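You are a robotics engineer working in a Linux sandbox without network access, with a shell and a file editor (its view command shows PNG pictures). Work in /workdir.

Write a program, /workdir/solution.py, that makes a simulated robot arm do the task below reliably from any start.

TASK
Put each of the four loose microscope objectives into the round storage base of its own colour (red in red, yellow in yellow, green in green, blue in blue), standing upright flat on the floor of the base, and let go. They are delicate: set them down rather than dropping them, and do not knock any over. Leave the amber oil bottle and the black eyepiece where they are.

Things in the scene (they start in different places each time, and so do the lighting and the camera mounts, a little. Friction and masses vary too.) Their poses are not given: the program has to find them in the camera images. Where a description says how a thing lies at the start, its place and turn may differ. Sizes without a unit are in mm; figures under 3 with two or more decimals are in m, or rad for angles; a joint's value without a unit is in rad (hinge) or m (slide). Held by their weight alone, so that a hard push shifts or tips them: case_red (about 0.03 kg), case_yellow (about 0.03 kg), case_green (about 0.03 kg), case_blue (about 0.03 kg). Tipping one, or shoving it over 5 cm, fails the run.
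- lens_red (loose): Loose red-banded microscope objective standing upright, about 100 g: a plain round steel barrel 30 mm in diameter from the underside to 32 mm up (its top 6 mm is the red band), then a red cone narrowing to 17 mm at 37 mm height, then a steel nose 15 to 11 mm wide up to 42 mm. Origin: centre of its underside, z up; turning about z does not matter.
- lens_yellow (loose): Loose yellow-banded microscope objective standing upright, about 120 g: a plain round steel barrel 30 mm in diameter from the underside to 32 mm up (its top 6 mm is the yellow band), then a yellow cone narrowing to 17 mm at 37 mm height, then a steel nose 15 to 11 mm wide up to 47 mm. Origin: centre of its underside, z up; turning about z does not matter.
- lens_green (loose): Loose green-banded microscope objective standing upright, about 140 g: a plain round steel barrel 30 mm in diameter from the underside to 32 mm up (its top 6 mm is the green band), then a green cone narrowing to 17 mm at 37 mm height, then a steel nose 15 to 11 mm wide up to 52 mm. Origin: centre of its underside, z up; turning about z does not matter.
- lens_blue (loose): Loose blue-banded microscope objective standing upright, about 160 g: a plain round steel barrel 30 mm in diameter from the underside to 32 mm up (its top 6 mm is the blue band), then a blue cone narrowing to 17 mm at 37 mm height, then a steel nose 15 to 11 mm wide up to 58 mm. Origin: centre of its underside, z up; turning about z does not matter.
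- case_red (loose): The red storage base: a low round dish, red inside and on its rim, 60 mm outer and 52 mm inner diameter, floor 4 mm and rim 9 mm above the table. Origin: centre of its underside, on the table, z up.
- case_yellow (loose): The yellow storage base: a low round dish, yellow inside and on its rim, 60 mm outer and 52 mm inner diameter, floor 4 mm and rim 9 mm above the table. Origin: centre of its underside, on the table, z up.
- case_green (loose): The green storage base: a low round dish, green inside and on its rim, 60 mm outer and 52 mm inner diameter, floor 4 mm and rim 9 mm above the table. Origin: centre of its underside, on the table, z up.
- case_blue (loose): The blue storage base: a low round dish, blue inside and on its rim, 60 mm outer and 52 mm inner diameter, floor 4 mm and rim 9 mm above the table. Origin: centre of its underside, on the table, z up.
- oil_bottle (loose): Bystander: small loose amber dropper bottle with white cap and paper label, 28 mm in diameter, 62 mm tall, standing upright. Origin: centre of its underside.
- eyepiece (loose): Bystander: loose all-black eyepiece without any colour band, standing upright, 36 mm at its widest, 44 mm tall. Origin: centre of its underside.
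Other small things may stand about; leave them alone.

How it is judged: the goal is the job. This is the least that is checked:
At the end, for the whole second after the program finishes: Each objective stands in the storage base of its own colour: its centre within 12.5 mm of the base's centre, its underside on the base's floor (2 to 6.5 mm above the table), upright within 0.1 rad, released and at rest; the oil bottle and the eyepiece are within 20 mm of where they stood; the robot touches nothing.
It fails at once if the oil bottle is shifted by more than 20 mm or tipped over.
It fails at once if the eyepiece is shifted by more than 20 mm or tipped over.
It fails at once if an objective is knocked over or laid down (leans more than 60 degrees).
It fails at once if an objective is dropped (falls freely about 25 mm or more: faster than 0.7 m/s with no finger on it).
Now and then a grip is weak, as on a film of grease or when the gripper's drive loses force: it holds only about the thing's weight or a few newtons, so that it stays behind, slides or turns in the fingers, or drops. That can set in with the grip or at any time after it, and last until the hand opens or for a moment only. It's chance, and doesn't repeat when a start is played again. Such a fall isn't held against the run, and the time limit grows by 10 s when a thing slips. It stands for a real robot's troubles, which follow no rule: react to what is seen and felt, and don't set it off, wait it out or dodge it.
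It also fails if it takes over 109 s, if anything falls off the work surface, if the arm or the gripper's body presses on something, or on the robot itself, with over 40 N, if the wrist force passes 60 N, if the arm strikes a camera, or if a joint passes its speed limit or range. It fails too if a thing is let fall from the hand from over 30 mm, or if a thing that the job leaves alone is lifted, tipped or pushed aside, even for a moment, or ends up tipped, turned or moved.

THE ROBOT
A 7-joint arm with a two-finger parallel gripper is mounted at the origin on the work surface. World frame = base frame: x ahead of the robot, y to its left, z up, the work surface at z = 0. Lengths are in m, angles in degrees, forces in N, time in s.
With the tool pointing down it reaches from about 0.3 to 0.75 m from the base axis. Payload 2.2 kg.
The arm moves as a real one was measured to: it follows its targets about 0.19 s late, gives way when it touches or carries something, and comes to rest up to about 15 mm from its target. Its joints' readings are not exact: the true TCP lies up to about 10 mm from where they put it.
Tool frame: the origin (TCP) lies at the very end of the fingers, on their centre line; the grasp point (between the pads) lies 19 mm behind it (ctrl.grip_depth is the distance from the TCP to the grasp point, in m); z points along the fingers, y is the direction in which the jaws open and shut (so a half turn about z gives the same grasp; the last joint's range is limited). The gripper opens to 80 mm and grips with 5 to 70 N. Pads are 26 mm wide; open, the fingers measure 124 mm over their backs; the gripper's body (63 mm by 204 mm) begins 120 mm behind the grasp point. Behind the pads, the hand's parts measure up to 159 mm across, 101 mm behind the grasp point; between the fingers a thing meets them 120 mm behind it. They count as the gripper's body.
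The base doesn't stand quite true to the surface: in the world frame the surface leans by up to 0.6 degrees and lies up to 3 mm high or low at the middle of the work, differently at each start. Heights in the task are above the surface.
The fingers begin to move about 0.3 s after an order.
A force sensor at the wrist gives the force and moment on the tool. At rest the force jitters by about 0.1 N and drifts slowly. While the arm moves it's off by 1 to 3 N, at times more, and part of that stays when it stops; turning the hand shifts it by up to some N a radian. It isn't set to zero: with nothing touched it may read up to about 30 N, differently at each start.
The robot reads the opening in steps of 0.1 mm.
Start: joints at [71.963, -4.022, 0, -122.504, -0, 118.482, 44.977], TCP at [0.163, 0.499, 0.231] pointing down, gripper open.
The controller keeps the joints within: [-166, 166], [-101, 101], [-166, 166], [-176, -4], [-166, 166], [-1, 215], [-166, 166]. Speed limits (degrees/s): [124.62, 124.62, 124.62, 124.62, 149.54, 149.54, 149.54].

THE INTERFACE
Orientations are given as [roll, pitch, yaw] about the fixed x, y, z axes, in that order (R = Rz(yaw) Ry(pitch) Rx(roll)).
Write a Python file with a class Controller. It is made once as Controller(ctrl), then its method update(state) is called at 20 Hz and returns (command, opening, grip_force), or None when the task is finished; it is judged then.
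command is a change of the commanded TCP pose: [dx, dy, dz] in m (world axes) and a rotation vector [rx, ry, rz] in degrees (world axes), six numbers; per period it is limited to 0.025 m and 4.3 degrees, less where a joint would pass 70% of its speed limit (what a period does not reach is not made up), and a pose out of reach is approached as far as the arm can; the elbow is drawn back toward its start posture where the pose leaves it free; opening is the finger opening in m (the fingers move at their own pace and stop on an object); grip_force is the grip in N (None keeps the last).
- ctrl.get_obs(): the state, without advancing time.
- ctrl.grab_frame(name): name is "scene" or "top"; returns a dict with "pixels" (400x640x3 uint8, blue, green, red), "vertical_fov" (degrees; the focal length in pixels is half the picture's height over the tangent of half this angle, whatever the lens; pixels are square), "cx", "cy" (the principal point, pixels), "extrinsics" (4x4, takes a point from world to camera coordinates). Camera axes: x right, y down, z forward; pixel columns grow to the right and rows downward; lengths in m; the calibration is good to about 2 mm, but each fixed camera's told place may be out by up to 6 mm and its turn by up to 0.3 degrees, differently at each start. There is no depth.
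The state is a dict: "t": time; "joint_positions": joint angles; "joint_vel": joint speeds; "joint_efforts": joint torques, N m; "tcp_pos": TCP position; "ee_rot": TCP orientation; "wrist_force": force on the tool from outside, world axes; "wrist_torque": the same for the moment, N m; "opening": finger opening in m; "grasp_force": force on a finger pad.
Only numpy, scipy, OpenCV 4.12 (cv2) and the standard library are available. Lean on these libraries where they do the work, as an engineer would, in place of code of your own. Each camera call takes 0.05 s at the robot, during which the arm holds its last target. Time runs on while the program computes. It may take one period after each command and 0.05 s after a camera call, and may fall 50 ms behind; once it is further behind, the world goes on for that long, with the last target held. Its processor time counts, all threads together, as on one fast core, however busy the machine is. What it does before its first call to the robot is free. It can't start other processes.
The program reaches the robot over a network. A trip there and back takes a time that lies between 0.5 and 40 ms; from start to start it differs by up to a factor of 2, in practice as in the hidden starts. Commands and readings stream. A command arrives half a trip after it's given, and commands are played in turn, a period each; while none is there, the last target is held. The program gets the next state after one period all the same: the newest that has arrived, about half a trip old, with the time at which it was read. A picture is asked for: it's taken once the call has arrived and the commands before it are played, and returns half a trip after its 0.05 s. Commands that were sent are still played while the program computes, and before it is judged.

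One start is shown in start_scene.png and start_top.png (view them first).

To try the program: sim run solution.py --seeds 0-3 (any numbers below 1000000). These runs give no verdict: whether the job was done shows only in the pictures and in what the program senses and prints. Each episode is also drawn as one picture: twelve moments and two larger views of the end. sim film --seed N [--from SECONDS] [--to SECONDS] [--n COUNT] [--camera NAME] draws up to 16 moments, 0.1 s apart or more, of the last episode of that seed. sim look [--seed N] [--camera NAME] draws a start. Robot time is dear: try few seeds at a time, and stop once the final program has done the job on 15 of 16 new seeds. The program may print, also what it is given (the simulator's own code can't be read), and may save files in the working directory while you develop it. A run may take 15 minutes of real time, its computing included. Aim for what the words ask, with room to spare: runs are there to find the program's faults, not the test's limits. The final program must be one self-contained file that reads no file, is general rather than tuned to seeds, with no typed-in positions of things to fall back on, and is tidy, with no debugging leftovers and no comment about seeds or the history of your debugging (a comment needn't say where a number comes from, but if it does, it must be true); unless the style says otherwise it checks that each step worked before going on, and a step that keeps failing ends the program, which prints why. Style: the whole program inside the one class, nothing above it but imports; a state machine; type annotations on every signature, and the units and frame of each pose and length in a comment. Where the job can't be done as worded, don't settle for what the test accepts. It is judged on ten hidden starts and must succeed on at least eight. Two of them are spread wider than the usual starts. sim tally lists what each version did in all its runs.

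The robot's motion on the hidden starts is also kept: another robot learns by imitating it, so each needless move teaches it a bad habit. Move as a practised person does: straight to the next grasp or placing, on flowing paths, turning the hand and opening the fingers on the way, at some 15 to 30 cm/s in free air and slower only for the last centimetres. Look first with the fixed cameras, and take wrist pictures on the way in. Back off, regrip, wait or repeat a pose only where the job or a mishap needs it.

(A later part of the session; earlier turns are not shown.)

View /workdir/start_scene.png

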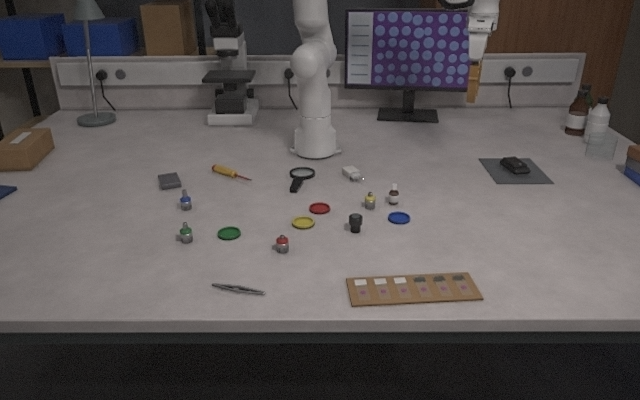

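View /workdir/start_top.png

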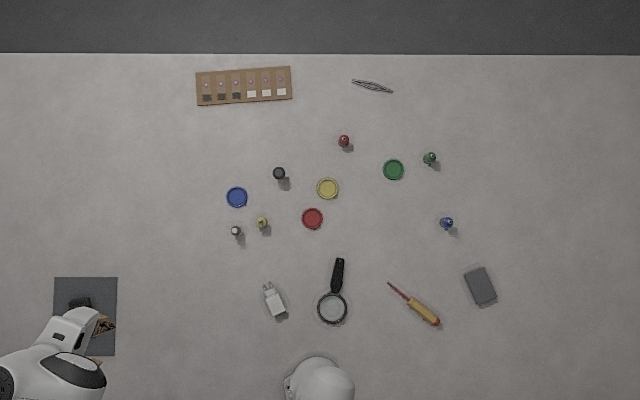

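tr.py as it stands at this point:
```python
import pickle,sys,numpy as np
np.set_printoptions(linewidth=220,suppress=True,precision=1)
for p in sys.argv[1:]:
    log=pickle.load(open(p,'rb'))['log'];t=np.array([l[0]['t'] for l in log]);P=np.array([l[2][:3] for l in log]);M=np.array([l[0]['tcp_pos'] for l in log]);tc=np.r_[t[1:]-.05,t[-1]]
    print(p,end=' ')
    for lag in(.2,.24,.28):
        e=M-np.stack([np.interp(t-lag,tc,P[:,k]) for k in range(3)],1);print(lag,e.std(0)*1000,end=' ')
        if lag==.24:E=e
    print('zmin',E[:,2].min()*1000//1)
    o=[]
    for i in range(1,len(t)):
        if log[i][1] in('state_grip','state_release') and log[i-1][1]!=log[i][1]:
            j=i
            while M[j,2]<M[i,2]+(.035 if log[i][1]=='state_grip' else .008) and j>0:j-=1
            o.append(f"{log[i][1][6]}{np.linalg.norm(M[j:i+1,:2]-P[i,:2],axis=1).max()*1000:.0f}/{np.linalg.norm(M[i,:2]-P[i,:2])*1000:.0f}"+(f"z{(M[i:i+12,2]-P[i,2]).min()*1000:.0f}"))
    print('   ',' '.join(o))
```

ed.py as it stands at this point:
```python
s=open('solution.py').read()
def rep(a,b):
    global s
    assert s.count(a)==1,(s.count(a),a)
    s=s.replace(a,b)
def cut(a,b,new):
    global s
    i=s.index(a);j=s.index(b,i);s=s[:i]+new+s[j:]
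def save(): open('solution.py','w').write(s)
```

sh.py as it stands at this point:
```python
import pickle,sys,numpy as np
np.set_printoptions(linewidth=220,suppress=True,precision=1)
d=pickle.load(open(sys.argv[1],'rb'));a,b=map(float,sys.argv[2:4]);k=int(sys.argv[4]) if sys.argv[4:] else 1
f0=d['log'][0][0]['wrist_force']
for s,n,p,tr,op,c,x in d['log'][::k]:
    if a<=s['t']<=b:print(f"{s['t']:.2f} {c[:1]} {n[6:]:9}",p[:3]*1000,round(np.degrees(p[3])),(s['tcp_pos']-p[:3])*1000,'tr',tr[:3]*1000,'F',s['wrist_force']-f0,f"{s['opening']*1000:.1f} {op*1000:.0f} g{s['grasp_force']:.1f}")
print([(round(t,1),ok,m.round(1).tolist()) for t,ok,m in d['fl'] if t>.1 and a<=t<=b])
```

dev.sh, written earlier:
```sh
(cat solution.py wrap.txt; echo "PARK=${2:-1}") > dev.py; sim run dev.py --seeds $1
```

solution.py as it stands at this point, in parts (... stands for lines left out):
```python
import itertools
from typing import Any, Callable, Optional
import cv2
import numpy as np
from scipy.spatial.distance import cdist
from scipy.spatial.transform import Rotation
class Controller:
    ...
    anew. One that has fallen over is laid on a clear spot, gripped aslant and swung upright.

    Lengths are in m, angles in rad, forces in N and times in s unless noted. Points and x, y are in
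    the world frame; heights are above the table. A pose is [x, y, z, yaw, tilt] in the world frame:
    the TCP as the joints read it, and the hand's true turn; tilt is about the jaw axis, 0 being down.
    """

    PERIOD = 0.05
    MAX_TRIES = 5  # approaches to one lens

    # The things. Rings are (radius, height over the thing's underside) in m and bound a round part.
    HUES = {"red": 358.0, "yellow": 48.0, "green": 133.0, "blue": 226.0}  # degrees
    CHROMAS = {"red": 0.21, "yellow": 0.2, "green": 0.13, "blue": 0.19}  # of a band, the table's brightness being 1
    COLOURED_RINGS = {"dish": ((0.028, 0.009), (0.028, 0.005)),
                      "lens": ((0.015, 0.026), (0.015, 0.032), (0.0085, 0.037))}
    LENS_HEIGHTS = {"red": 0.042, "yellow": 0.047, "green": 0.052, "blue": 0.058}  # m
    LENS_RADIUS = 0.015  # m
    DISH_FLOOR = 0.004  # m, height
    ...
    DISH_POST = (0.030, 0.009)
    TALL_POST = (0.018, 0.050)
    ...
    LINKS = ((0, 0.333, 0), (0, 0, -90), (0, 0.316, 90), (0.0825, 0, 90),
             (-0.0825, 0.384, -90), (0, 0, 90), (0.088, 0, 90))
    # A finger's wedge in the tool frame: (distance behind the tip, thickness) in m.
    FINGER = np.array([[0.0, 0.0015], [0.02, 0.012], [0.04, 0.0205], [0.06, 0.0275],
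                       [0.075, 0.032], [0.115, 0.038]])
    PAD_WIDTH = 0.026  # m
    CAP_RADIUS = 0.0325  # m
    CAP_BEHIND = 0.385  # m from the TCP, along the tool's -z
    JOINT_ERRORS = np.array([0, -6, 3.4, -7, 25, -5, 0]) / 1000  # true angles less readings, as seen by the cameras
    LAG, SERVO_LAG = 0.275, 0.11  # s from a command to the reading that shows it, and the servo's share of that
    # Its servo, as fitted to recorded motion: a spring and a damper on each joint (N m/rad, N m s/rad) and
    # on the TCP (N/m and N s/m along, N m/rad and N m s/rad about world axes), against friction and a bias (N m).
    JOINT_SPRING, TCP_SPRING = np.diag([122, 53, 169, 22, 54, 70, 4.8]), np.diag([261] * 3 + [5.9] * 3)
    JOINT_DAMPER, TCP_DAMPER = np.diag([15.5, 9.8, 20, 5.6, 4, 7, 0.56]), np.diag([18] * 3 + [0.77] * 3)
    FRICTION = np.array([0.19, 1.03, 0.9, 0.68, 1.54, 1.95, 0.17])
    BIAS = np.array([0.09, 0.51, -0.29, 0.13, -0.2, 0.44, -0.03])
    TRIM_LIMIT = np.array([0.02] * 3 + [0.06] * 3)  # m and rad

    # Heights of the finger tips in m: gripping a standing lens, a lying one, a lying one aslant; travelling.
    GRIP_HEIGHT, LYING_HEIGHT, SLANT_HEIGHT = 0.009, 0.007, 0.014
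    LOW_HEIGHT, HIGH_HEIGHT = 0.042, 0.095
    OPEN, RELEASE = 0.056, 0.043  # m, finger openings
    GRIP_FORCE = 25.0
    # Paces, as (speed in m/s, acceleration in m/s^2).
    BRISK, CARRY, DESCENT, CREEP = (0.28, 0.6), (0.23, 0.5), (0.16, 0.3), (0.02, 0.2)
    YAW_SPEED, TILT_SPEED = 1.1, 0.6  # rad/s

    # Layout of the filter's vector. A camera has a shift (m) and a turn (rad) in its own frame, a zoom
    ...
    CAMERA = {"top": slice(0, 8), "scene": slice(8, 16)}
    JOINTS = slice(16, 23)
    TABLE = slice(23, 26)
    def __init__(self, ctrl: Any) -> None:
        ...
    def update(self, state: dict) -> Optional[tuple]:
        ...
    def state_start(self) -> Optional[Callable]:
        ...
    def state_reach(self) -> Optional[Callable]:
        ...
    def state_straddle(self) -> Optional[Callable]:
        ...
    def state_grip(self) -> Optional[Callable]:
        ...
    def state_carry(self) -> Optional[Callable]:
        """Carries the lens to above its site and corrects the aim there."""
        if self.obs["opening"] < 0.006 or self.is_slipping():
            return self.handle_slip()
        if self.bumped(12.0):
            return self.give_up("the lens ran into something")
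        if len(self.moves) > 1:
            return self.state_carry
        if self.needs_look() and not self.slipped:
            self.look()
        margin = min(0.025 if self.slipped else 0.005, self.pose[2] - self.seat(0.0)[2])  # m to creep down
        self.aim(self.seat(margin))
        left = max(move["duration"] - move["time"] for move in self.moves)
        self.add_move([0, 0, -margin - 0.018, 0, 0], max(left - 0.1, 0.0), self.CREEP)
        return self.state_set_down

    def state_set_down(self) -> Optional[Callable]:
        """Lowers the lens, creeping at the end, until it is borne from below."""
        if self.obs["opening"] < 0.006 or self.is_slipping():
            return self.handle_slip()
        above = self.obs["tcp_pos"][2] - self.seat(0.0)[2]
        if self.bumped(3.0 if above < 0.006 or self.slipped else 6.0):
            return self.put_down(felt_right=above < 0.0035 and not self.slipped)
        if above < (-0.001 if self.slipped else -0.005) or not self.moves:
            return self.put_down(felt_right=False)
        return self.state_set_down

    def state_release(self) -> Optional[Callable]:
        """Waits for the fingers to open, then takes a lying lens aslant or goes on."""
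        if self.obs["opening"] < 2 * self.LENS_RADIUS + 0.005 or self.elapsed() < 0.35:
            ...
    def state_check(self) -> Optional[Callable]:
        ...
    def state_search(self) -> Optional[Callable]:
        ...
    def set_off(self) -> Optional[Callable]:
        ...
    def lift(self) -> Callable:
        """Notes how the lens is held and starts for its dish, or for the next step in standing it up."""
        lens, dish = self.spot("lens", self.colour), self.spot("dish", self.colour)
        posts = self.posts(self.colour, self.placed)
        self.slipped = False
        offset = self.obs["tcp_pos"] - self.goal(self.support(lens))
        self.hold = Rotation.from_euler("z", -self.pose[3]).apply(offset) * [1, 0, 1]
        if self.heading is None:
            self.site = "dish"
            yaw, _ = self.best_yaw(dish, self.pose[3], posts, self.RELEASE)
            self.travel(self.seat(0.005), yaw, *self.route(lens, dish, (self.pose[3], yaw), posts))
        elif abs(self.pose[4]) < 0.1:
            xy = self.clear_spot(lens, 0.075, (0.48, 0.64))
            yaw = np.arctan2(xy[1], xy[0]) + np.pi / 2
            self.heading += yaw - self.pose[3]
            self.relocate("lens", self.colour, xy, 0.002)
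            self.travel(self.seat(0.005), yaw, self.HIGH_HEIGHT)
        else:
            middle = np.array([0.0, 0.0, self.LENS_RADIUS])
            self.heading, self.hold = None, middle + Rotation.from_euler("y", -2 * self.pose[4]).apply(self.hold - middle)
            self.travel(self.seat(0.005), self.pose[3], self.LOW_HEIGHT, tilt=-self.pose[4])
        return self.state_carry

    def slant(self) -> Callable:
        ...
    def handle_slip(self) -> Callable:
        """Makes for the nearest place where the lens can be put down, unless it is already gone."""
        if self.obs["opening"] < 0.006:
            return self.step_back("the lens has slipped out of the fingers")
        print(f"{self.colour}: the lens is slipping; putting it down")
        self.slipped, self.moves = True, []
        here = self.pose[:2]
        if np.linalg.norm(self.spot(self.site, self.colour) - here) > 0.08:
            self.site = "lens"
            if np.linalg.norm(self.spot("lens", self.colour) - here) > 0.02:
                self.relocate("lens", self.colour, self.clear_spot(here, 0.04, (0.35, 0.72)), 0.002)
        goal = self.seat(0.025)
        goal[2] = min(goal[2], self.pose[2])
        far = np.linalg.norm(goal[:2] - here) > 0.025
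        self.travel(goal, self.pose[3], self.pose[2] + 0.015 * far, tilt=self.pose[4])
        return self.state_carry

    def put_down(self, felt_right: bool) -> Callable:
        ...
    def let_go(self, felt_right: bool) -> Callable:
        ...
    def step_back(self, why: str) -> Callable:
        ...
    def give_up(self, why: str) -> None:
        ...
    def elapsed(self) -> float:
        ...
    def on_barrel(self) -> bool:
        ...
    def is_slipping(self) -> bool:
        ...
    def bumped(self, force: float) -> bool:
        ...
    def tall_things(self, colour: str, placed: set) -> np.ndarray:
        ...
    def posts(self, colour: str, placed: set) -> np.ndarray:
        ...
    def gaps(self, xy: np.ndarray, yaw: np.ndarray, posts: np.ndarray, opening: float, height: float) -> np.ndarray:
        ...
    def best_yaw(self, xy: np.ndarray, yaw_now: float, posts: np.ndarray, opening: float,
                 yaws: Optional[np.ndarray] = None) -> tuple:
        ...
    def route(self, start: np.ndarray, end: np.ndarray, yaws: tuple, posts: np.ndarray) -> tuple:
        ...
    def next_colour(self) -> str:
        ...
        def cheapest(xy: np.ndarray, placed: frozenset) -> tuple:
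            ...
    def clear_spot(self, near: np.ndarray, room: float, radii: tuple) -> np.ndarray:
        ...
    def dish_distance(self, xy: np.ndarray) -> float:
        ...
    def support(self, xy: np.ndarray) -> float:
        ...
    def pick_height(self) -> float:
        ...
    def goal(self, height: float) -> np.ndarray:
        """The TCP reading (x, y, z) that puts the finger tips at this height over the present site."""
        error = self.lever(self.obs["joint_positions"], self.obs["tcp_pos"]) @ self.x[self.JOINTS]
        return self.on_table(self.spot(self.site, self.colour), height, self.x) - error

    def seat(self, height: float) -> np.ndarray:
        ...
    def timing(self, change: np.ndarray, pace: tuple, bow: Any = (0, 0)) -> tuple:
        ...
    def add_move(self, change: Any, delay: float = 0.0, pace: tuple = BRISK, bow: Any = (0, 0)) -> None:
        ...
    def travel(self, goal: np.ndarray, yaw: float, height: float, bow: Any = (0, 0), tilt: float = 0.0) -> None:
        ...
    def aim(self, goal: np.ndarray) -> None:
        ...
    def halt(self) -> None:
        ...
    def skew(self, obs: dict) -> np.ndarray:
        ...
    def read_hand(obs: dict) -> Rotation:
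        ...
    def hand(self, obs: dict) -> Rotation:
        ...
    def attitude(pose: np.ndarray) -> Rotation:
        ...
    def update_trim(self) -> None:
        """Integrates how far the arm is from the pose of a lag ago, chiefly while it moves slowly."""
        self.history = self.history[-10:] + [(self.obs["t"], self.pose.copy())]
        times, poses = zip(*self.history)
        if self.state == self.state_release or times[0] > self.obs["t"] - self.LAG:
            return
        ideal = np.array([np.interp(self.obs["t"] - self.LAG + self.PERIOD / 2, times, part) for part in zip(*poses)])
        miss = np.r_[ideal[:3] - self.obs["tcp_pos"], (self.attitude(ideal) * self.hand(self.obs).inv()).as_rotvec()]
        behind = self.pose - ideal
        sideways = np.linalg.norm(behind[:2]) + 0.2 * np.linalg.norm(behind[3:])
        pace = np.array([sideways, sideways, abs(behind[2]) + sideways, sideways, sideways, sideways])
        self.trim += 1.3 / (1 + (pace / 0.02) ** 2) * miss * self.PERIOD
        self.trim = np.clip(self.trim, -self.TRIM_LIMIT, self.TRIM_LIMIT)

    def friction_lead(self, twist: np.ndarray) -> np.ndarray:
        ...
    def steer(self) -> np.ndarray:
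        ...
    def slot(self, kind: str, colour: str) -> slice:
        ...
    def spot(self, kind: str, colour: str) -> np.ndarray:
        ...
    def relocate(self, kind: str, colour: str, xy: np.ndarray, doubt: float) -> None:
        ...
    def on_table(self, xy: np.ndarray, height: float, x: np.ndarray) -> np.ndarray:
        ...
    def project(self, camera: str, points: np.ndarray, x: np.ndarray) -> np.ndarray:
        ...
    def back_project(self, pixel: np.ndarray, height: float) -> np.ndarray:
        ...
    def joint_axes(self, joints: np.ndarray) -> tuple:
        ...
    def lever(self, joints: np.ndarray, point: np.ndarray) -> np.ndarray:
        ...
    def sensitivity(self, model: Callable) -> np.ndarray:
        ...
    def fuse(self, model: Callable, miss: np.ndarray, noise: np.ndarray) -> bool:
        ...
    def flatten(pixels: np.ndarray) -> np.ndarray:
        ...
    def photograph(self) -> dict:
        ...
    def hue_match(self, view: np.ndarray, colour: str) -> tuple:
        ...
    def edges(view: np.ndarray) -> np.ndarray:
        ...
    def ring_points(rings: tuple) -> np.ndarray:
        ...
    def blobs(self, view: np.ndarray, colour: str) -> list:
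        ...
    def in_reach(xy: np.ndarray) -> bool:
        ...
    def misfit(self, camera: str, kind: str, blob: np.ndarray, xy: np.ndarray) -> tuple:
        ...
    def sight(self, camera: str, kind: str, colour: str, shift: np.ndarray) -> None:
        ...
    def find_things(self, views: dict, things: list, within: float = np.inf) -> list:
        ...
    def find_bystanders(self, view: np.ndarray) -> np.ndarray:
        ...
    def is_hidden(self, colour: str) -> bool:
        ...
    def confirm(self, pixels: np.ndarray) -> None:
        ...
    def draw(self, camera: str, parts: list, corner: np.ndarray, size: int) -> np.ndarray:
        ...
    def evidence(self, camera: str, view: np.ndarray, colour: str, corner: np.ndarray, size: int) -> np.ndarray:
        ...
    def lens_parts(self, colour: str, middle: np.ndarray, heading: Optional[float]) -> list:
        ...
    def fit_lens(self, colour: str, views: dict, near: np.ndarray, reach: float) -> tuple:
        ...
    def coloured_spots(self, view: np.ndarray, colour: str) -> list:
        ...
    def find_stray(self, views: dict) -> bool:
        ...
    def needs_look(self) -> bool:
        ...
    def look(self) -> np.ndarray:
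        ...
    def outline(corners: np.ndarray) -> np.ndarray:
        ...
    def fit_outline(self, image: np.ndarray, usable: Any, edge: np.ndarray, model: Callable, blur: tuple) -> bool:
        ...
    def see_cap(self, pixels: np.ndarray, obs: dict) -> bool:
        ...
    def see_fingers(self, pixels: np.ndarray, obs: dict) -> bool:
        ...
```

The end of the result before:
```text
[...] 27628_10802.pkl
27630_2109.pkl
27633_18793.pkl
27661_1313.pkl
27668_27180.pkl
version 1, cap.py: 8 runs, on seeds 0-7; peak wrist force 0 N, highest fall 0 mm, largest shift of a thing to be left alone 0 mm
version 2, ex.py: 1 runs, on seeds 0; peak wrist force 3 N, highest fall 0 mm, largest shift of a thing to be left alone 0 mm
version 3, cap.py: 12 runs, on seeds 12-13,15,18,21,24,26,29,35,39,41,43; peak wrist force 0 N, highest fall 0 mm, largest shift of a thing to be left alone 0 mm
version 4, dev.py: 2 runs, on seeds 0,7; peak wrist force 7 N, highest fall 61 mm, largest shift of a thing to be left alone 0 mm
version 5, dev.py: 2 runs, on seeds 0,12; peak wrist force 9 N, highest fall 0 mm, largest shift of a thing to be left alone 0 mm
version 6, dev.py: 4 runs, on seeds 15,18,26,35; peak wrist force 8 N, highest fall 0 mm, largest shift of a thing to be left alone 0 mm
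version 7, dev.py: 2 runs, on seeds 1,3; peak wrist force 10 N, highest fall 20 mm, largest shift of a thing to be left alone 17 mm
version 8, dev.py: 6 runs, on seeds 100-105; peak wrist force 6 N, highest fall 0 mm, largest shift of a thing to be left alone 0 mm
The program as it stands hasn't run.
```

```bash
cd /workdir && python3 tr.py runs/*; cat > g.py <<'E'
import pickle,glob,numpy as np
from solution import Controller
from scipy.spatial.transform import Rotation as R
np.set_printoptions(linewidth=220,suppress=True,precision=1)
c=Controller(None)
for p in sorted(glob.glob('runs/*')):
    log=pickle.load(open(p,'rb'))['log']
    idx=[0]+[i for i in range(1,len(log)) if log[i][1] in('state_grip','state_release') and log[i-1][1]!=log[i][1]]
    for a,b in zip(idx,idx[1:]):
        x=log[b][6];sa,sb=log[a][0],log[b][0]
        ea=c.lever(sa['joint_positions'],sa['tcp_pos'])@x[c.JOINTS];eb=c.lever(sb['joint_positions'],sb['tcp_pos'])@x[c.JOINTS]
        t=np.arctan2(sb['tcp_pos'][1],sb['tcp_pos'][0])-np.arctan2(sa['tcp_pos'][1],sa['tcp_pos'][0])
        print((eb-ea)*1000,(eb-R.from_euler('z',t).apply(ea))*1000,end=' | ')
    print()
E
python3 g.py
```

```bash
cd /workdir && cat b2.py; echo; cat bench.py | head -70; sed -n 687,712p solution.py
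```

```text
runs/27625_19922.pkl 0.2 [4.6 7.8 4.9] 0.24 [2.5 3.6 3.1] 0.28 [1.8 2.6 2.7] zmin -8.0
    g5/2z-0 r4/2z-0 g2/2z-1 r4/2z-0 g2/1z-1 r4/2z-0 g2/2z-1 r3/2z-0
runs/27628_10802.pkl 0.2 [6.3 7.7 5.2] 0.24 [3.4 3.7 3.3] 0.28 [1.7 2.2 2.6] zmin -9.0
    g3/3z-2 r2/2z-0 g2/1z-2 r3/2z-0 g3/3z-1 r4/2z-0 g4/3z-1 r5/2z-0
runs/27630_2109.pkl 0.2 [5.  7.8 5.5] 0.24 [2.9 3.5 3.3] 0.28 [2.1 2.3 2.5] zmin -8.0
    g3/3z-2 r4/2z-0 g2/1z-1 r3/0z-0 g4/2z-1 r5/3z-0 g4/2z-1 r3/2z-0
runs/27633_18793.pkl 0.2 [ 4.3 11.1  4.3] 0.24 [2.5 5.6 2.5] 0.28 [2.  3.2 2.3] zmin -6.0
    g4/3z-2 r6/3z-0 g7/3z-1 r6/4z-0 g6/3z-1 r4/3z-0 g4/3z-0 r8/3z-0
runs/27661_1313.pkl 0.2 [4.3 7.6 5. ] 0.24 [2.3 3.5 3. ] 0.28 [2.1 2.9 2.8] zmin -7.0
    g3/3z-1 r3/2z-0 g2/2z-1 r3/2z-0 g3/3z-1 r3/2z-0 g3/2z-1 r9/2z-0
runs/27668_27180.pkl 0.2 [6.4 9.1 5.3] 0.24 [3.5 4.7 3.2] 0.28 [1.9 2.3 2.4] zmin -9.0
    g4/2z-2 r3/3z-0 g3/3z-2 r3/2z-0 g3/3z-1 r3/2z-0 g3/3z0 r7/4z-0
[10.8  8.2  0.4] [-0.3 -1.4  0.4] | [-2.9  1.4  0.7] [0.2 0.9 0.7] | [-2.2 -2.7 -0.3] [-0.7 -2.6 -0.3] | [-1.9  0.8  0.4] [-0.1  1.7  0.4] | [ 0.1 -1.5 -0.3] [ 0.  -1.5 -0.3] | [-1.7 -0.3  0.3] [-0.3  1.1  0.3] | [ 0.8 -1.1 -0.4] [ 0.3 -1.6 -0.4] | [-2.1  0.8  0.6] [-1.1  2.2  0.6] | 
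[4.1 4.4 0.5] [ 1.8 -1.6  0.5] | [5.4 3.9 0.5] [1.  1.7 0.5] | [-1.7 -3.2 -0.8] [-2.1 -3.3 -0.8] | [2.8 2.5 0.7] [1.8 2.1 0.7] | [-1.2 -0.6 -0.2] [-0.5 -0.6 -0.2] | [-3.4  0.5  0.7] [0.2 1.9 0.7] | [ 1.6 -1.2 -0.8] [-1.  -2.1 -0.8] | [-3.7 -1.6  0.6] [-0.3  1.2  0.6] | 
[5.  4.2 0.1] [ 0.7 -3.9  0.1] | [-0.3  1.8  0.6] [0.1 2.4 0.6] | [ 3.   0.5 -0.3] [-0.6 -1.  -0.3] | [-1.5 -2.5 -0.4] [-1.  -2.4 -0.4] | [3.  2.  0.3] [1.2 1.3 0.3] | [-2.5  0.   0.4] [0.2 0.5 0.4] | [-1.6 -1.6 -0.1] [-0.  -0.8 -0.1] | [-2.6  0.   0.5] [-1.1  2.2  0.5] | 
[10.5  7.4  0.1] [ 0.1 -2.6  0.1] | [-4.2 -6.2  0.1] [ 1.2 -1.9  0.1] | [ 4.   5.3 -0.4] [ 0.3  0.5 -0.4] | [-3.   1.2  1.1] [0.1 3.8 1.1] | [ 5.8  1.2 -0.3] [-0.2 -0.5 -0.3] | [-4.1 -3.1 -0.4] [-1.5 -2.9 -0.4] | [2.7 2.3 0.3] [1.3 1.6 0.3] | [-5.8 -5.1  0.1] [ 0.2 -0.7  0.1] | 
[ 6.2  3.4 -0.2] [ 1.8 -4.4 -0.2] | [0.4 3.2 1.2] [0.1 2.9 1.2] | [-1.2 -0.8  0.2] [-0.1 -0.   0.2] | [ 2.1  0.4 -0.3] [-0.1 -0.9 -0.3] | [3.9 2.6 0.2] [1.2 1.6 0.2] | [-2.6 -0.1  0.2] [0.  0.3 0.2] | [ 1.4 -1.5 -0.4] [-1.3 -1.9 -0.4] | [-6.2 -2.4  0.5] [-0.6  1.5  0.5] | 
[ 9.7 11.1  0.7] [1.  0.1 0.7] | [ 0.1 -1.8 -0. ] [-1.2 -1.8 -0. ] | [-1.8 -1.1  0.1] [-0.3 -0.8  0.1] | [-3.  -1.2  0.2] [-0.2  0.7  0.2] | [0.3 2.2 0.2] [-0.1  1.7  0.2] | [ 3.8 -1.2 -1.1] [-3.1 -2.9 -1.1] | [0.8 0.8 0.4] [0.8 0.8 0.4] | [-5.  -5.6 -0.1] [ 0.6 -1.  -0.1] |
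```

```text
from bench import *
np.set_printoptions(precision=1,suppress=True,linewidth=200)
with Pool(4) as pool:
    for kw in eval(sys.argv[1]):
        o=score(kw,pool,12);print(kw,o.mean(0),o.max(0))

import numpy as np,sys
from arm import kin,ik,Q0,R,fk
from id5 import mats,step,mass
from solution import Controller
PAR=np.load('par.npy')
class Plant:
    def __init__(s,rng):
        s.p=PAR.copy();s.p[18:25]*=rng.uniform(.75,1.25,7);s.p[28:]*=rng.uniform(.5,1.5);s.q=Q0.copy();s.v=np.zeros(7);s.qd=Q0.copy();s.w=Q0.copy();s.P,s.R,_=kin(Q0);s.t=0;s.h=[Q0.copy()]*12
    def obs(s):
        a,b,s.J=kin(s.q);return dict(t=s.t,tcp_pos=a,ee_rot=R.from_matrix(b).as_euler('xyz',degrees=True),joint_positions=np.degrees(s.q),joint_vel=np.degrees(s.v))
    def go(s,cmd):
        s.P=s.P+cmd[:3];s.R=R.from_rotvec(cmd[3:],degrees=True).as_matrix()@s.R;old=s.qd;s.qd=ik(s.qd,s.P,s.R,.04)
        K,M,A=mats(s.p,s.J,mass(np.array(fk(s.q))),.0125)
        for k in range(4):
            s.h=s.h[1:]+[old+(s.qd-old)*(k+1)/4];s.w+=(s.h[-7]-s.w)*.39;s.v=step(K,M,A,s.w-s.q,s.v,s.p[18:25],s.p[28:],.0125);s.q=s.q+s.v*.0125
        s.t+=.05
def trial(seed,kw,show=False):
    rng=np.random.default_rng(seed);pl=Plant(rng);c=Controller(None);c.__dict__.update(kw);c.obs=pl.obs();c.pose=np.r_[c.obs['tcp_pos'],np.radians(72),0];c.sent=(c.obs['tcp_pos'].copy(),R.from_euler('xyz',c.obs['ee_rot'],degrees=True))
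    c.x[:]=0;c.needs_look=lambda:False;c.state=None;out=[]
    def tick():
        pl.go(c.steer());c.obs=pl.obs();return c.obs['tcp_pos']
    for k in range(8):
        r,b=rng.uniform(.42,.7),rng.uniform(-.55,.55);g=np.array([r*np.cos(b),r*np.sin(b),.01 if k%2==0 else .018]);H=.095 if k%2==0 or rng.random()<.5 else .042
        c.travel(g,b+rng.uniform(-.6,.9),H);t0=pl.t;tr=[]
        while c.moves:tr.append(tick())
        if k%2:c.add_move([0,0,-.005,0,0],0,c.CREEP)
        for _ in range(9 if k%2 else 15):tr.append(tick())
        tr=np.array(tr);e=np.linalg.norm(tr[:,:2]-g[:2],axis=1);top=np.argmax(tr[:,2]>H-.012);low=(tr[:,2]<(.042 if k%2==0 else .022))&(np.arange(len(tr))>top)
        out.append([e[low].max() if low.any() else e[-1],e[-1],abs(tr[-1,2]-c.pose[2]),max(c.pose[2]-tr[top:,2].min(),0),(pl.t-t0)/1000])
    return np.array(out)*1000
from multiprocessing import Pool
def score(kw,pool,n=8):
    o=np.concatenate(pool.starmap(trial,[(s,kw) for s in range(n)]));return o
if __name__=='__main__':
    np.set_printoptions(precision=1,suppress=True,linewidth=200)
    with Pool(4) as pool:
        o=score({},pool);print(o.mean(0),o.max(0))
        shift = np.array([seen[m] / max(seen["m00"], 1e-6) - due[m] / due["m00"] for m in ("m10", "m01")])
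        return shift, np.abs(np.ptp(blob, axis=0) - np.ptp(model, axis=0)).max()

    def sight(self, camera: str, kind: str, colour: str, shift: np.ndarray) -> None:
        """Takes in that a thing was seen this many pixels from where it was thought to be."""
        slot, height = self.slot(kind, colour), self.COLOURED_RINGS[kind][1][1]
        self.fuse(lambda x: self.project(camera, self.on_table(x[slot], height, x), x), shift, 0.09 * np.eye(2))

    def find_things(self, views: dict, things: list, within: float = np.inf) -> list:
        """Finds things from above, within a distance (m) of where they were, then from the front.

        Returns those it cannot see.
        """
        blobs = {(camera, colour): self.blobs(view, colour) for camera, view in views.items() for colour in self.HUES}
        missing = []
        for kind, colour in things:
            options = []
            for blob, doubt in blobs["top", colour]:
                xy = self.back_project(blob.mean(axis=0), self.COLOURED_RINGS[kind][1][1])
                shift, size = self.misfit("top", kind, blob, xy)
                if self.in_reach(xy) and size < 3.0 and np.linalg.norm(xy - self.spot(kind, colour)) < within:
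                    options.append((size + doubt, xy, shift))
            if not options:
                missing.append((kind, colour))
                continue
            _, xy, shift = min(options, key=lambda option: option[0])
```

```bash
cd /workdir && cat > p.py <<'E'
from ed import *
rep('''        error = self.lever(self.obs["joint_positions"], self.obs["tcp_pos"]) @ self.x[self.JOINTS]
        return self.on_table(self.spot(self.site, self.colour), height, self.x) - error
''','''        here, site = self.obs["tcp_pos"], self.spot(self.site, self.colour)
        error = self.lever(self.obs["joint_positions"], here) @ self.x[self.JOINTS]
        swing = Rotation.from_euler("z", np.arctan2(site[1], site[0]) - np.arctan2(here[1], here[0]))
        return self.on_table(site, height, self.x) - swing.apply(error)  # the readings' error swings with the arm
''')
rep("self.trim += 1.3 / (1 + (pace / 0.02) ** 2) * miss * self.PERIOD","self.trim += self.KI / (1 + (pace / self.PS) ** self.PE) * miss * self.PERIOD")
rep("    PERIOD = 0.05\n","    PERIOD = 0.05\n    KI,PS,PE=1.3,.02,2\n")
save()
E
python3 p.py; python3 b2.py "[{},dict(LAG=.26),dict(PE=4),dict(PE=4,LAG=.26),dict(PE=4,PS=.012,LAG=.26),dict(PS=.01,LAG=.26),dict(PE=4,PS=.012,KI=1.8,LAG=.26),dict(PE=4,PS=.012,LAG=.245)]"; python3 sh.py runs/27661_1313.pkl 25 40 3 | tail -42
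```

```text
{} [2.9 1.  1.8 0.6 3.1] [5.  2.8 4.2 2.7 5.1]
{'LAG': 0.26} [2.7 0.9 1.8 0.9 3.1] [4.6 2.7 3.7 3.1 5.1]
{'PE': 4} [2.6 0.9 1.9 0.6 3.1] [4.6 2.6 4.9 2.7 5.1]
{'PE': 4, 'LAG': 0.26} [2.5 0.9 1.8 0.8 3.1] [4.3 2.6 4.4 2.8 5.1]
{'PE': 4, 'PS': 0.012, 'LAG': 0.26} [2.4 0.9 2.  0.7 3.1] [4.2 2.3 4.9 3.5 5.1]
{'PS': 0.01, 'LAG': 0.26} [2.4 0.8 2.  0.8 3.1] [4.3 2.3 4.5 3.2 5.1]
{'PE': 4, 'PS': 0.012, 'KI': 1.8, 'LAG': 0.26} [2.6 1.  2.  0.8 3.1] [4.2 2.6 5.4 3.4 5.1]
{'PE': 4, 'PS': 0.012, 'LAG': 0.245} [2.3 0.9 1.9 0.9 3.1] [4.  2.4 4.6 3.6 5.1]
25.07 g carry     [ 550.3 -216.5   55.2] 27 [  0.8   1.5 -42.8] tr [ 1.3 -1.2  3.1] F [-0.1  0.3 -1.4] 27.4 0 g25.0
25.22 g carry     [ 550.5 -211.7   78.8] 27 [ -0.2  -2.5 -47.2] tr [ 1.2 -1.6  3. ] F [-0.3  0.2 -2.3] 27.4 0 g25.0
25.37 g carry     [ 551.2 -195.7   91.1] 27 [ -1.6 -17.8 -30.8] tr [ 1.3 -2.   2.8] F [ 0.2 -0.  -0.6] 27.4 0 g25.0
25.52 g carry     [ 552.5 -168.5   93.1] 27 [ -2.2 -40.6  -7. ] tr [ 1.3 -2.2  2.7] F [ 0.7  0.2 -1.8] 27.4 0 g25.0
25.67 g carry     [ 554.  -134.1   93.1] 27 [  0.1 -59.4   5.8] tr [ 1.3 -2.3  2.4] F [-1.7 -1.6  0.3] 27.4 0 g25.0
25.82 g carry     [555.6 -99.7  93.1] 27 [ -1.9 -63.4   4.4] tr [ 1.2 -2.4  2.3] F [-1.3 -0.1 -0.8] 27.4 0 g25.0
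25.97 g carry     [557.1 -65.2  93.1] 27 [ -2.3 -60.7   0.5] tr [ 1.2 -2.6  2.3] F [ 0.6 -0.4 -0.9] 27.4 0 g25.0
26.12 g carry     [558.7 -30.7  93.1] 27 [ -2.4 -59.1  -0.9] tr [ 1.2 -2.8  2.3] F [ 0.1 -0.9  1.6] 27.4 0 g25.0
26.27 g carry     [560.2   3.7  93.1] 27 [ -2.6 -59.8  -0.7] tr [ 1.2 -3.   2.3] F [ 0.5 -0.4 -2. ] 27.4 0 g25.0
26.42 g carry     [561.8  38.2  93.1] 27 [ -2.8 -60.9  -0.3] tr [ 1.2 -3.1  2.3] F [-0.1  0.6 -1.8] 27.4 0 g25.0
26.57 g carry     [563.3  72.7  93.1] 27 [ -3.9 -61.4  -0.1] tr [ 1.2 -3.3  2.3] F [ 1.7 -2.  -1.3] 27.4 0 g25.0
26.72 g carry     [564.9 107.1  93.1] 27 [ -4.4 -61.9   1.2] tr [ 1.2 -3.5  2.3] F [-0.2  1.4 -1.2] 27.4 0 g25.0
26.87 g carry     [566.4 141.6  93.1] 27 [ -3.4 -62.8   2. ] tr [ 1.2 -3.6  2.3] F [-0.8  0.5 -0.8] 27.4 0 g25.0
27.02 g carry     [568.  176.1  93.1] 27 [ -2.5 -63.3   1.4] tr [ 1.2 -3.7  2.2] F [-0.6 -0.2 -2.5] 27.4 0 g25.0
27.17 g carry     [569.5 210.5  93.1] 27 [ -2.3 -63.7   0.7] tr [ 1.2 -3.8  2.2] F [-0.2  1.2 -1. ] 27.4 0 g25.0
27.32 g carry     [571.1 245.   93.1] 27 [ -2.4 -64.    0.5] tr [ 1.2 -3.9  2.2] F [-1.4  1.4  0.1] 27.4 0 g25.0
27.47 g carry     [572.6 279.5  93.1] 27 [ -2.4 -64.4   0.5] tr [ 1.2 -4.   2.2] F [-0.1  1.   0.8] 27.4 0 g25.0
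27.62 g carry     [574.1 312.6  93.1] 27 [ -2.4 -63.5   0.6] tr [ 1.2 -4.1  2.2] F [-1.1  0.2  1. ] 27.4 0 g25.0
27.77 g carry     [575.2 336.   92.5] 27 [ -2.  -52.9   1.3] tr [ 1.1 -4.2  2.2] F [ 2.6  1.5 -2.5] 27.4 0 g25.0
27.92 g carry     [575.7 348.1  86.3] 27 [ -1.8 -33.6   7.2] tr [ 1.1 -4.3  2.1] F [ 1.9  1.4 -2.1] 27.4 0 g25.0
28.07 g carry     [576.4 350.1  73.3] 27 [ -1.8 -13.3  18. ] tr [ 1.2 -4.4  2.2] F [ 0.5 -0.3 -0.7] 27.4 0 g25.0
28.22 g set_down  [582.  351.7  53.5] 27 [-9.  -7.1 29.7] tr [ 1.6 -4.1  2.3] F [-0.9  0.7 -1.5] 27.4 0 g25.0
28.37 g set_down  [582.6 351.9  34. ] 27 [-6.9 -6.4 35. ] tr [ 1.9 -3.3  2.5] F [1.1 0.3 0. ] 27.4 0 g25.0
28.52 g set_down  [582.6 351.9  21.3] 27 [-2.8 -7.5 27.5] tr [ 2.1 -2.1  2.7] F [ 1.1  0.9 -0.6] 27.4 0 g25.0
28.67 g set_down  [582.6 351.9  15.2] 27 [-3.2 -8.1 13.3] tr [ 2.7 -0.5  3.2] F [-1.  -0.6 -1.9] 27.4 0 g25.0
28.82 g set_down  [582.6 351.9  12. ] 27 [-4.4 -7.8  3.6] tr [3.5 1.  4.1] F [-0.7 -0.1 -2. ] 27.4 0 g25.0
28.97 g set_down  [582.6 351.9   9. ] 27 [-4.  -7.7  2.1] tr [4.3 2.5 4.9] F [ 0.1 -0.4 -1.5] 27.4 0 g25.0
29.12 g set_down  [582.6 351.9   6. ] 27 [-2.6 -6.4  5. ] tr [4.9 3.9 5.3] F [-0.7  0.  -0.9] 27.4 0 g25.0
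29.27 g set_down  [582.6 351.9   3. ] 27 [-1.6 -4.   7.8] tr [5.3 4.8 5.2] F [ 0.1  0.2 -0.1] 27.4 0 g25.0
29.42 g set_down  [582.6 351.9  -0. ] 27 [-0.1 -2.9 10.7] tr [5.4 5.4 4.5] F [-0.8 -0.4  2. ] 27.4 0 g25.0
29.57 g release   [582.6 351.9  10.7] 27 [ 1.2 -1.9 -0.1] tr [5.4 5.4 4.5] F [-1.4 -1.   3.8] 27.4 43 g25.0
29.72 g release   [582.6 351.9  10.7] 27 [ 1.7 -0.7  0.6] tr [5.4 5.4 4.5] F [ 0.5 -0.  -1.5] 27.4 43 g25.0
29.87 g release   [582.6 351.9  10.7] 27 [ 1.6 -0.1  0.8] tr [5.4 5.4 4.5] F [-0.2 -0.6 -0.4] 31.5 43 g0.0
30.02 g check     [582.6 351.9  17.5] 27 [ 2.8  0.7 -4.9] tr [4.9 5.3 4.2] F [ 0.1 -0.2  0.1] 42.0 43 g0.0
30.17 g check     [582.6 351.9  37.7] 27 [  4.3   1.4 -23.1] tr [4.2 5.1 3.8] F [ 0.4 -0.2 -1. ] 43.0 43 g0.0
30.32 g check     [582.6 351.9  67.4] 27 [  3.    0.6 -44.1] tr [3.5 4.9 3.5] F [-0.1  1.4 -0.4] 43.0 43 g0.0
30.47 g check     [582.6 351.9  86.4] 27 [  1.6  -0.1 -41. ] tr [3.1 4.9 3.3] F [ 0.8  2.3 -1.9] 43.0 43 g0.0
30.62 g check     [582.6 351.9  92. ] 27 [  2.8   0.8 -16. ] tr [2.7 4.8 2.8] F [-1.2  1.7  1.2] 43.0 43 g0.0
[(32.8, True, [0.0, 0.1]), (32.8, True, [0.1, 0.1]), (32.8, True, [0.2, 0.1]), (32.8, True, [-0.0, 0.2])]
```

```bash
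cd /workdir && cat > p.py <<'E'
from ed import *
rep("self.trim += self.KI / (1 + (pace / self.PS) ** self.PE) * miss * self.PERIOD","self.trim += 1.6 / (1 + (pace / 0.014) ** 4) * miss * self.PERIOD")
rep("    KI,PS,PE=1.3,.02,2\n","")
rep("LAG, SERVO_LAG = 0.275, 0.11","LAG, SERVO_LAG = 0.265, 0.11")
rep("margin = min(0.025 if self.slipped else 0.005, self.pose[2] - self.seat(0.0)[2])  # m to creep down",
    "margin = min(self.SLIP_HOVER if self.slipped else self.HOVER, self.pose[2] - self.seat(0.0)[2])")
rep("self.travel(self.seat(0.005), yaw, *self","self.travel(self.seat(self.HOVER), yaw, *self")
rep("self.travel(self.seat(0.005), yaw, self.HIGH","self.travel(self.seat(self.HOVER), yaw, self.HIGH")
rep("self.travel(self.seat(0.005), self.pose[3]","self.travel(self.seat(self.HOVER), self.pose[3]")
rep("goal = self.seat(0.025)","goal = self.seat(self.SLIP_HOVER)")
rep("    OPEN, RELEASE =","    HOVER, SLIP_HOVER = 0.008, 0.025  # m above its seat at which a lens starts to creep down; one that has slipped\n    OPEN, RELEASE =")
rep('''            return self.put_down(felt_right=False)
        return self.state_set_down
''','''            return self.put_down(felt_right=False)
        creep, off_centre = self.moves[-1], np.linalg.norm(self.obs["tcp_pos"][:2] - self.pose[:2])
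        if creep["done"] == 0 and off_centre > 0.006 and self.elapsed() < 3.0 and not self.slipped:
            creep["time"] = min(creep["time"], -self.PERIOD)  # stay above the rim until the lens is inside it
        return self.state_set_down
''')
save()
E
python3 p.py; python3 b2.py "[{}]"; mv runs/* old/; bash dev.sh 103-105; python3 tr.py runs/*
```

```text
{} [2.6 0.9 2.  0.7 3.1] [4.2 2.5 5.2 3.3 5.1]
seed 103: ran (42.73 s, 1.04 s of it while the program computed)
  peaks (forces smoothed over 0.04 s; joint_speed as a share of its limit): {'wrist_N': 5.77, 'joint_speed': 0.43}
  printed:
    All four objectives stand in their bases.
    
     10.2 put y [ 0.7 -1.6 -0.1] hold [ 0.1 -0.  10.6] True fit y1 0.45 [-2. -1.] 
     19.6 put b [-0.7 -1.7  1.2] hold [-1.9  0.   9.5] True fit b1 0.56 [-6. -2.] 
     28.1 put g [ 2.2 -2.9 -0.7] hold [-1.1  0.  10.6] True fit g1 0.50 [-1. -5.] 
     37.5 put r [ 0.5 -1.9 -0. ] hold [-1.2  0.  11.1] True fit r1 0.56 [-2. -1.]
    end 38.7 tries [1, 1, 1, 1] rejected 0 {'r': '0.35 [ 0. -2.]  dish 2', 'y': '0.25 [ 1. -2.]  dish 2', 'g': '0.38 [ 1. -4.]  dish 1', 'b': '0.38 [-4. -3.]  dish 1'}
    /workdir/runs/27812_18793.pkl
seed 104: ran (35.53 s, 1.07 s of it while the program computed)
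  peaks (forces smoothed over 0.04 s; joint_speed as a share of its limit): {'wrist_N': 5.01, 'joint_speed': 0.39}
  printed:
    All four objectives stand in their bases.
    
     7.3 put y [-0.3  0.8  1. ] hold [-1.7 -0.   7.4] True fit y1 0.57 [-5.  1.] 
     14.1 put r [ 1.3  0.4 -0.8] hold [-2.3 -0.   8. ] True fit r1 0.56 [-2.  1.] 
     21.5 put b [ 1.3 -0.8  0.7] hold [-1.6  0.   8.4] True fit b1 0.48 [-5. -1.] 
     30.1 put g [ 0.5 -1.9  1. ] hold [-1.1  0.  10. ] True fit g1 0.64 [-3. -2.]
    end 31.3 tries [1, 1, 1, 1] rejected 0 {'r': '0.37 [0. 2.]  dish 2', 'y': '0.41 [-1.  3.]  dish 1', 'g': '0.41 [ 0. -1.]  dish 2', 'b': '0.35 [-2.  1.]  dish 2'}
    /workdir/runs/27806_1313.pkl
seed 105: ran (94.18 s, 2.29 s of it while the program computed)
  peaks (forces smoothed over 0.04 s; joint_speed as a share of its limit): {'wrist_N': 18.31, 'joint_speed': 0.5}
  printed:
    red: the lens is slipping; putting it down
    yellow: the fingers touched something on the way down; looking again
    red: the lens is not seen standing where it should; looking again
    red: the lens is not seen standing where it should; looking again
    All four objectives stand in their bases.
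    
     7.4 put r [ 0.   0.  -1.6] hold [-1.5  0.   7.6] False fit r1 0.46 [1. 2.] 
     13.4 put r [ 1.9 -0.4 -3.1] hold [-1.1 -0.   4.4] True fit y2 0.03 [ 16. -11.] fit y2 0.45 [-3.  2.] fit r1 0.67 [11.  2.]-180 fit r2 0.57 [11.  2.]-140 
     29.2 put r [-0.  -0.  -0.1] hold [-1.1 -0.   9.7] True 
     36.9 put r [ 0.   0.  -2.9] hold [5.3 0.  9.6] True fit r1 0.41 [-3.  2.]60 fit r2 0.03 [ 15. -37.]110 fit r2 0.43 [-10. -17.]60 
     50.6 put r [ 0.  -0.   0.1] hold [-0.4  0.   9.2] True 
     58.0 put r [-0.   0.   0.3] hold [ 3.8  0.  10.8] True fit r1 0.43 [2. 0.] 
     65.5 put r [ 0.8 -2.8 -0.3] hold [-1.  -0.   9.1] True fit r1 0.57 [-4. -5.] 
     72.3 put y [ 1.4 -1.3  1.4] hold [-2.2 -0.   8.7] True fit y1 0.49 [-1.  1.] 
     81.0 put g [ 0.4 -2.5  0.1] hold [-1. -0.  9.] True fit g1 0.33 [-12.  11.]-30 
     89.2 put b [ 0.8 -2.3  0.8] hold [-1.2  0.  10.7] True fit g1 0.55 [-4. -5.] fit b1 0.44 [-2. -2.]
    end 90.4 tries [5, 2, 1, 1] rejected 0 {'r': '0.36 [-3. -6.]  dish 1', 'y': '0.35 [-2. -3.]  dish 0', 'g': '0.34 [-3. -7.]  dish 2', 'b': '0.33 [-3.  0.]  dish 1'}
    /workdir/runs/27878_27180.pkl
seed 103 drawn, picture: /workdir/pics/film_40_103.png
seed 104 drawn, picture: /workdir/pics/film_40_104.png
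seed 105 drawn, picture: /workdir/pics/film_40_105.png
3 run
runs/27806_1313.pkl 0.2 [3.9 7.3 5.1] 0.24 [2.  3.2 3.2] 0.28 [2.2 2.9 2.9] zmin -7.0
    g2/2z-2 r2/1z-0 g3/3z-1 r2/2z-0 g3/3z-1 r1/1z-0 g3/3z0 r5/1z-0
runs/27812_18793.pkl 0.2 [ 4.1 10.6  4.6] 0.24 [2.4 5.1 2.9] 0.28 [2.1 2.9 2.6] zmin -8.0
    g3/2z-2 r2/1z-0 g6/3z-0 r3/1z-0 g5/3z1 r4/3z-0 g4/3z1 r5/1z-0
runs/27878_27180.pkl 0.2 [5.9 8.8 5.3] 0.24 [3.5 4.6 3.6] 0.28 [2.2 2.8 3.1] zmin -13.0
    g3/3z-3 r3/3z-3 g1/1z-5 r2/2z-0 g4/2z-3 r2/2z-0 g8/1z-0 r2/1z-0 g4/2z-1 r2/2z-0 g7/1z-0 r2/1z-0 g5/2z-1 r3/3z-0 g3/3z-1 r2/2z-0 g3/3z-0 r2/2z-0 g3/3z1 r5/2z-0
```

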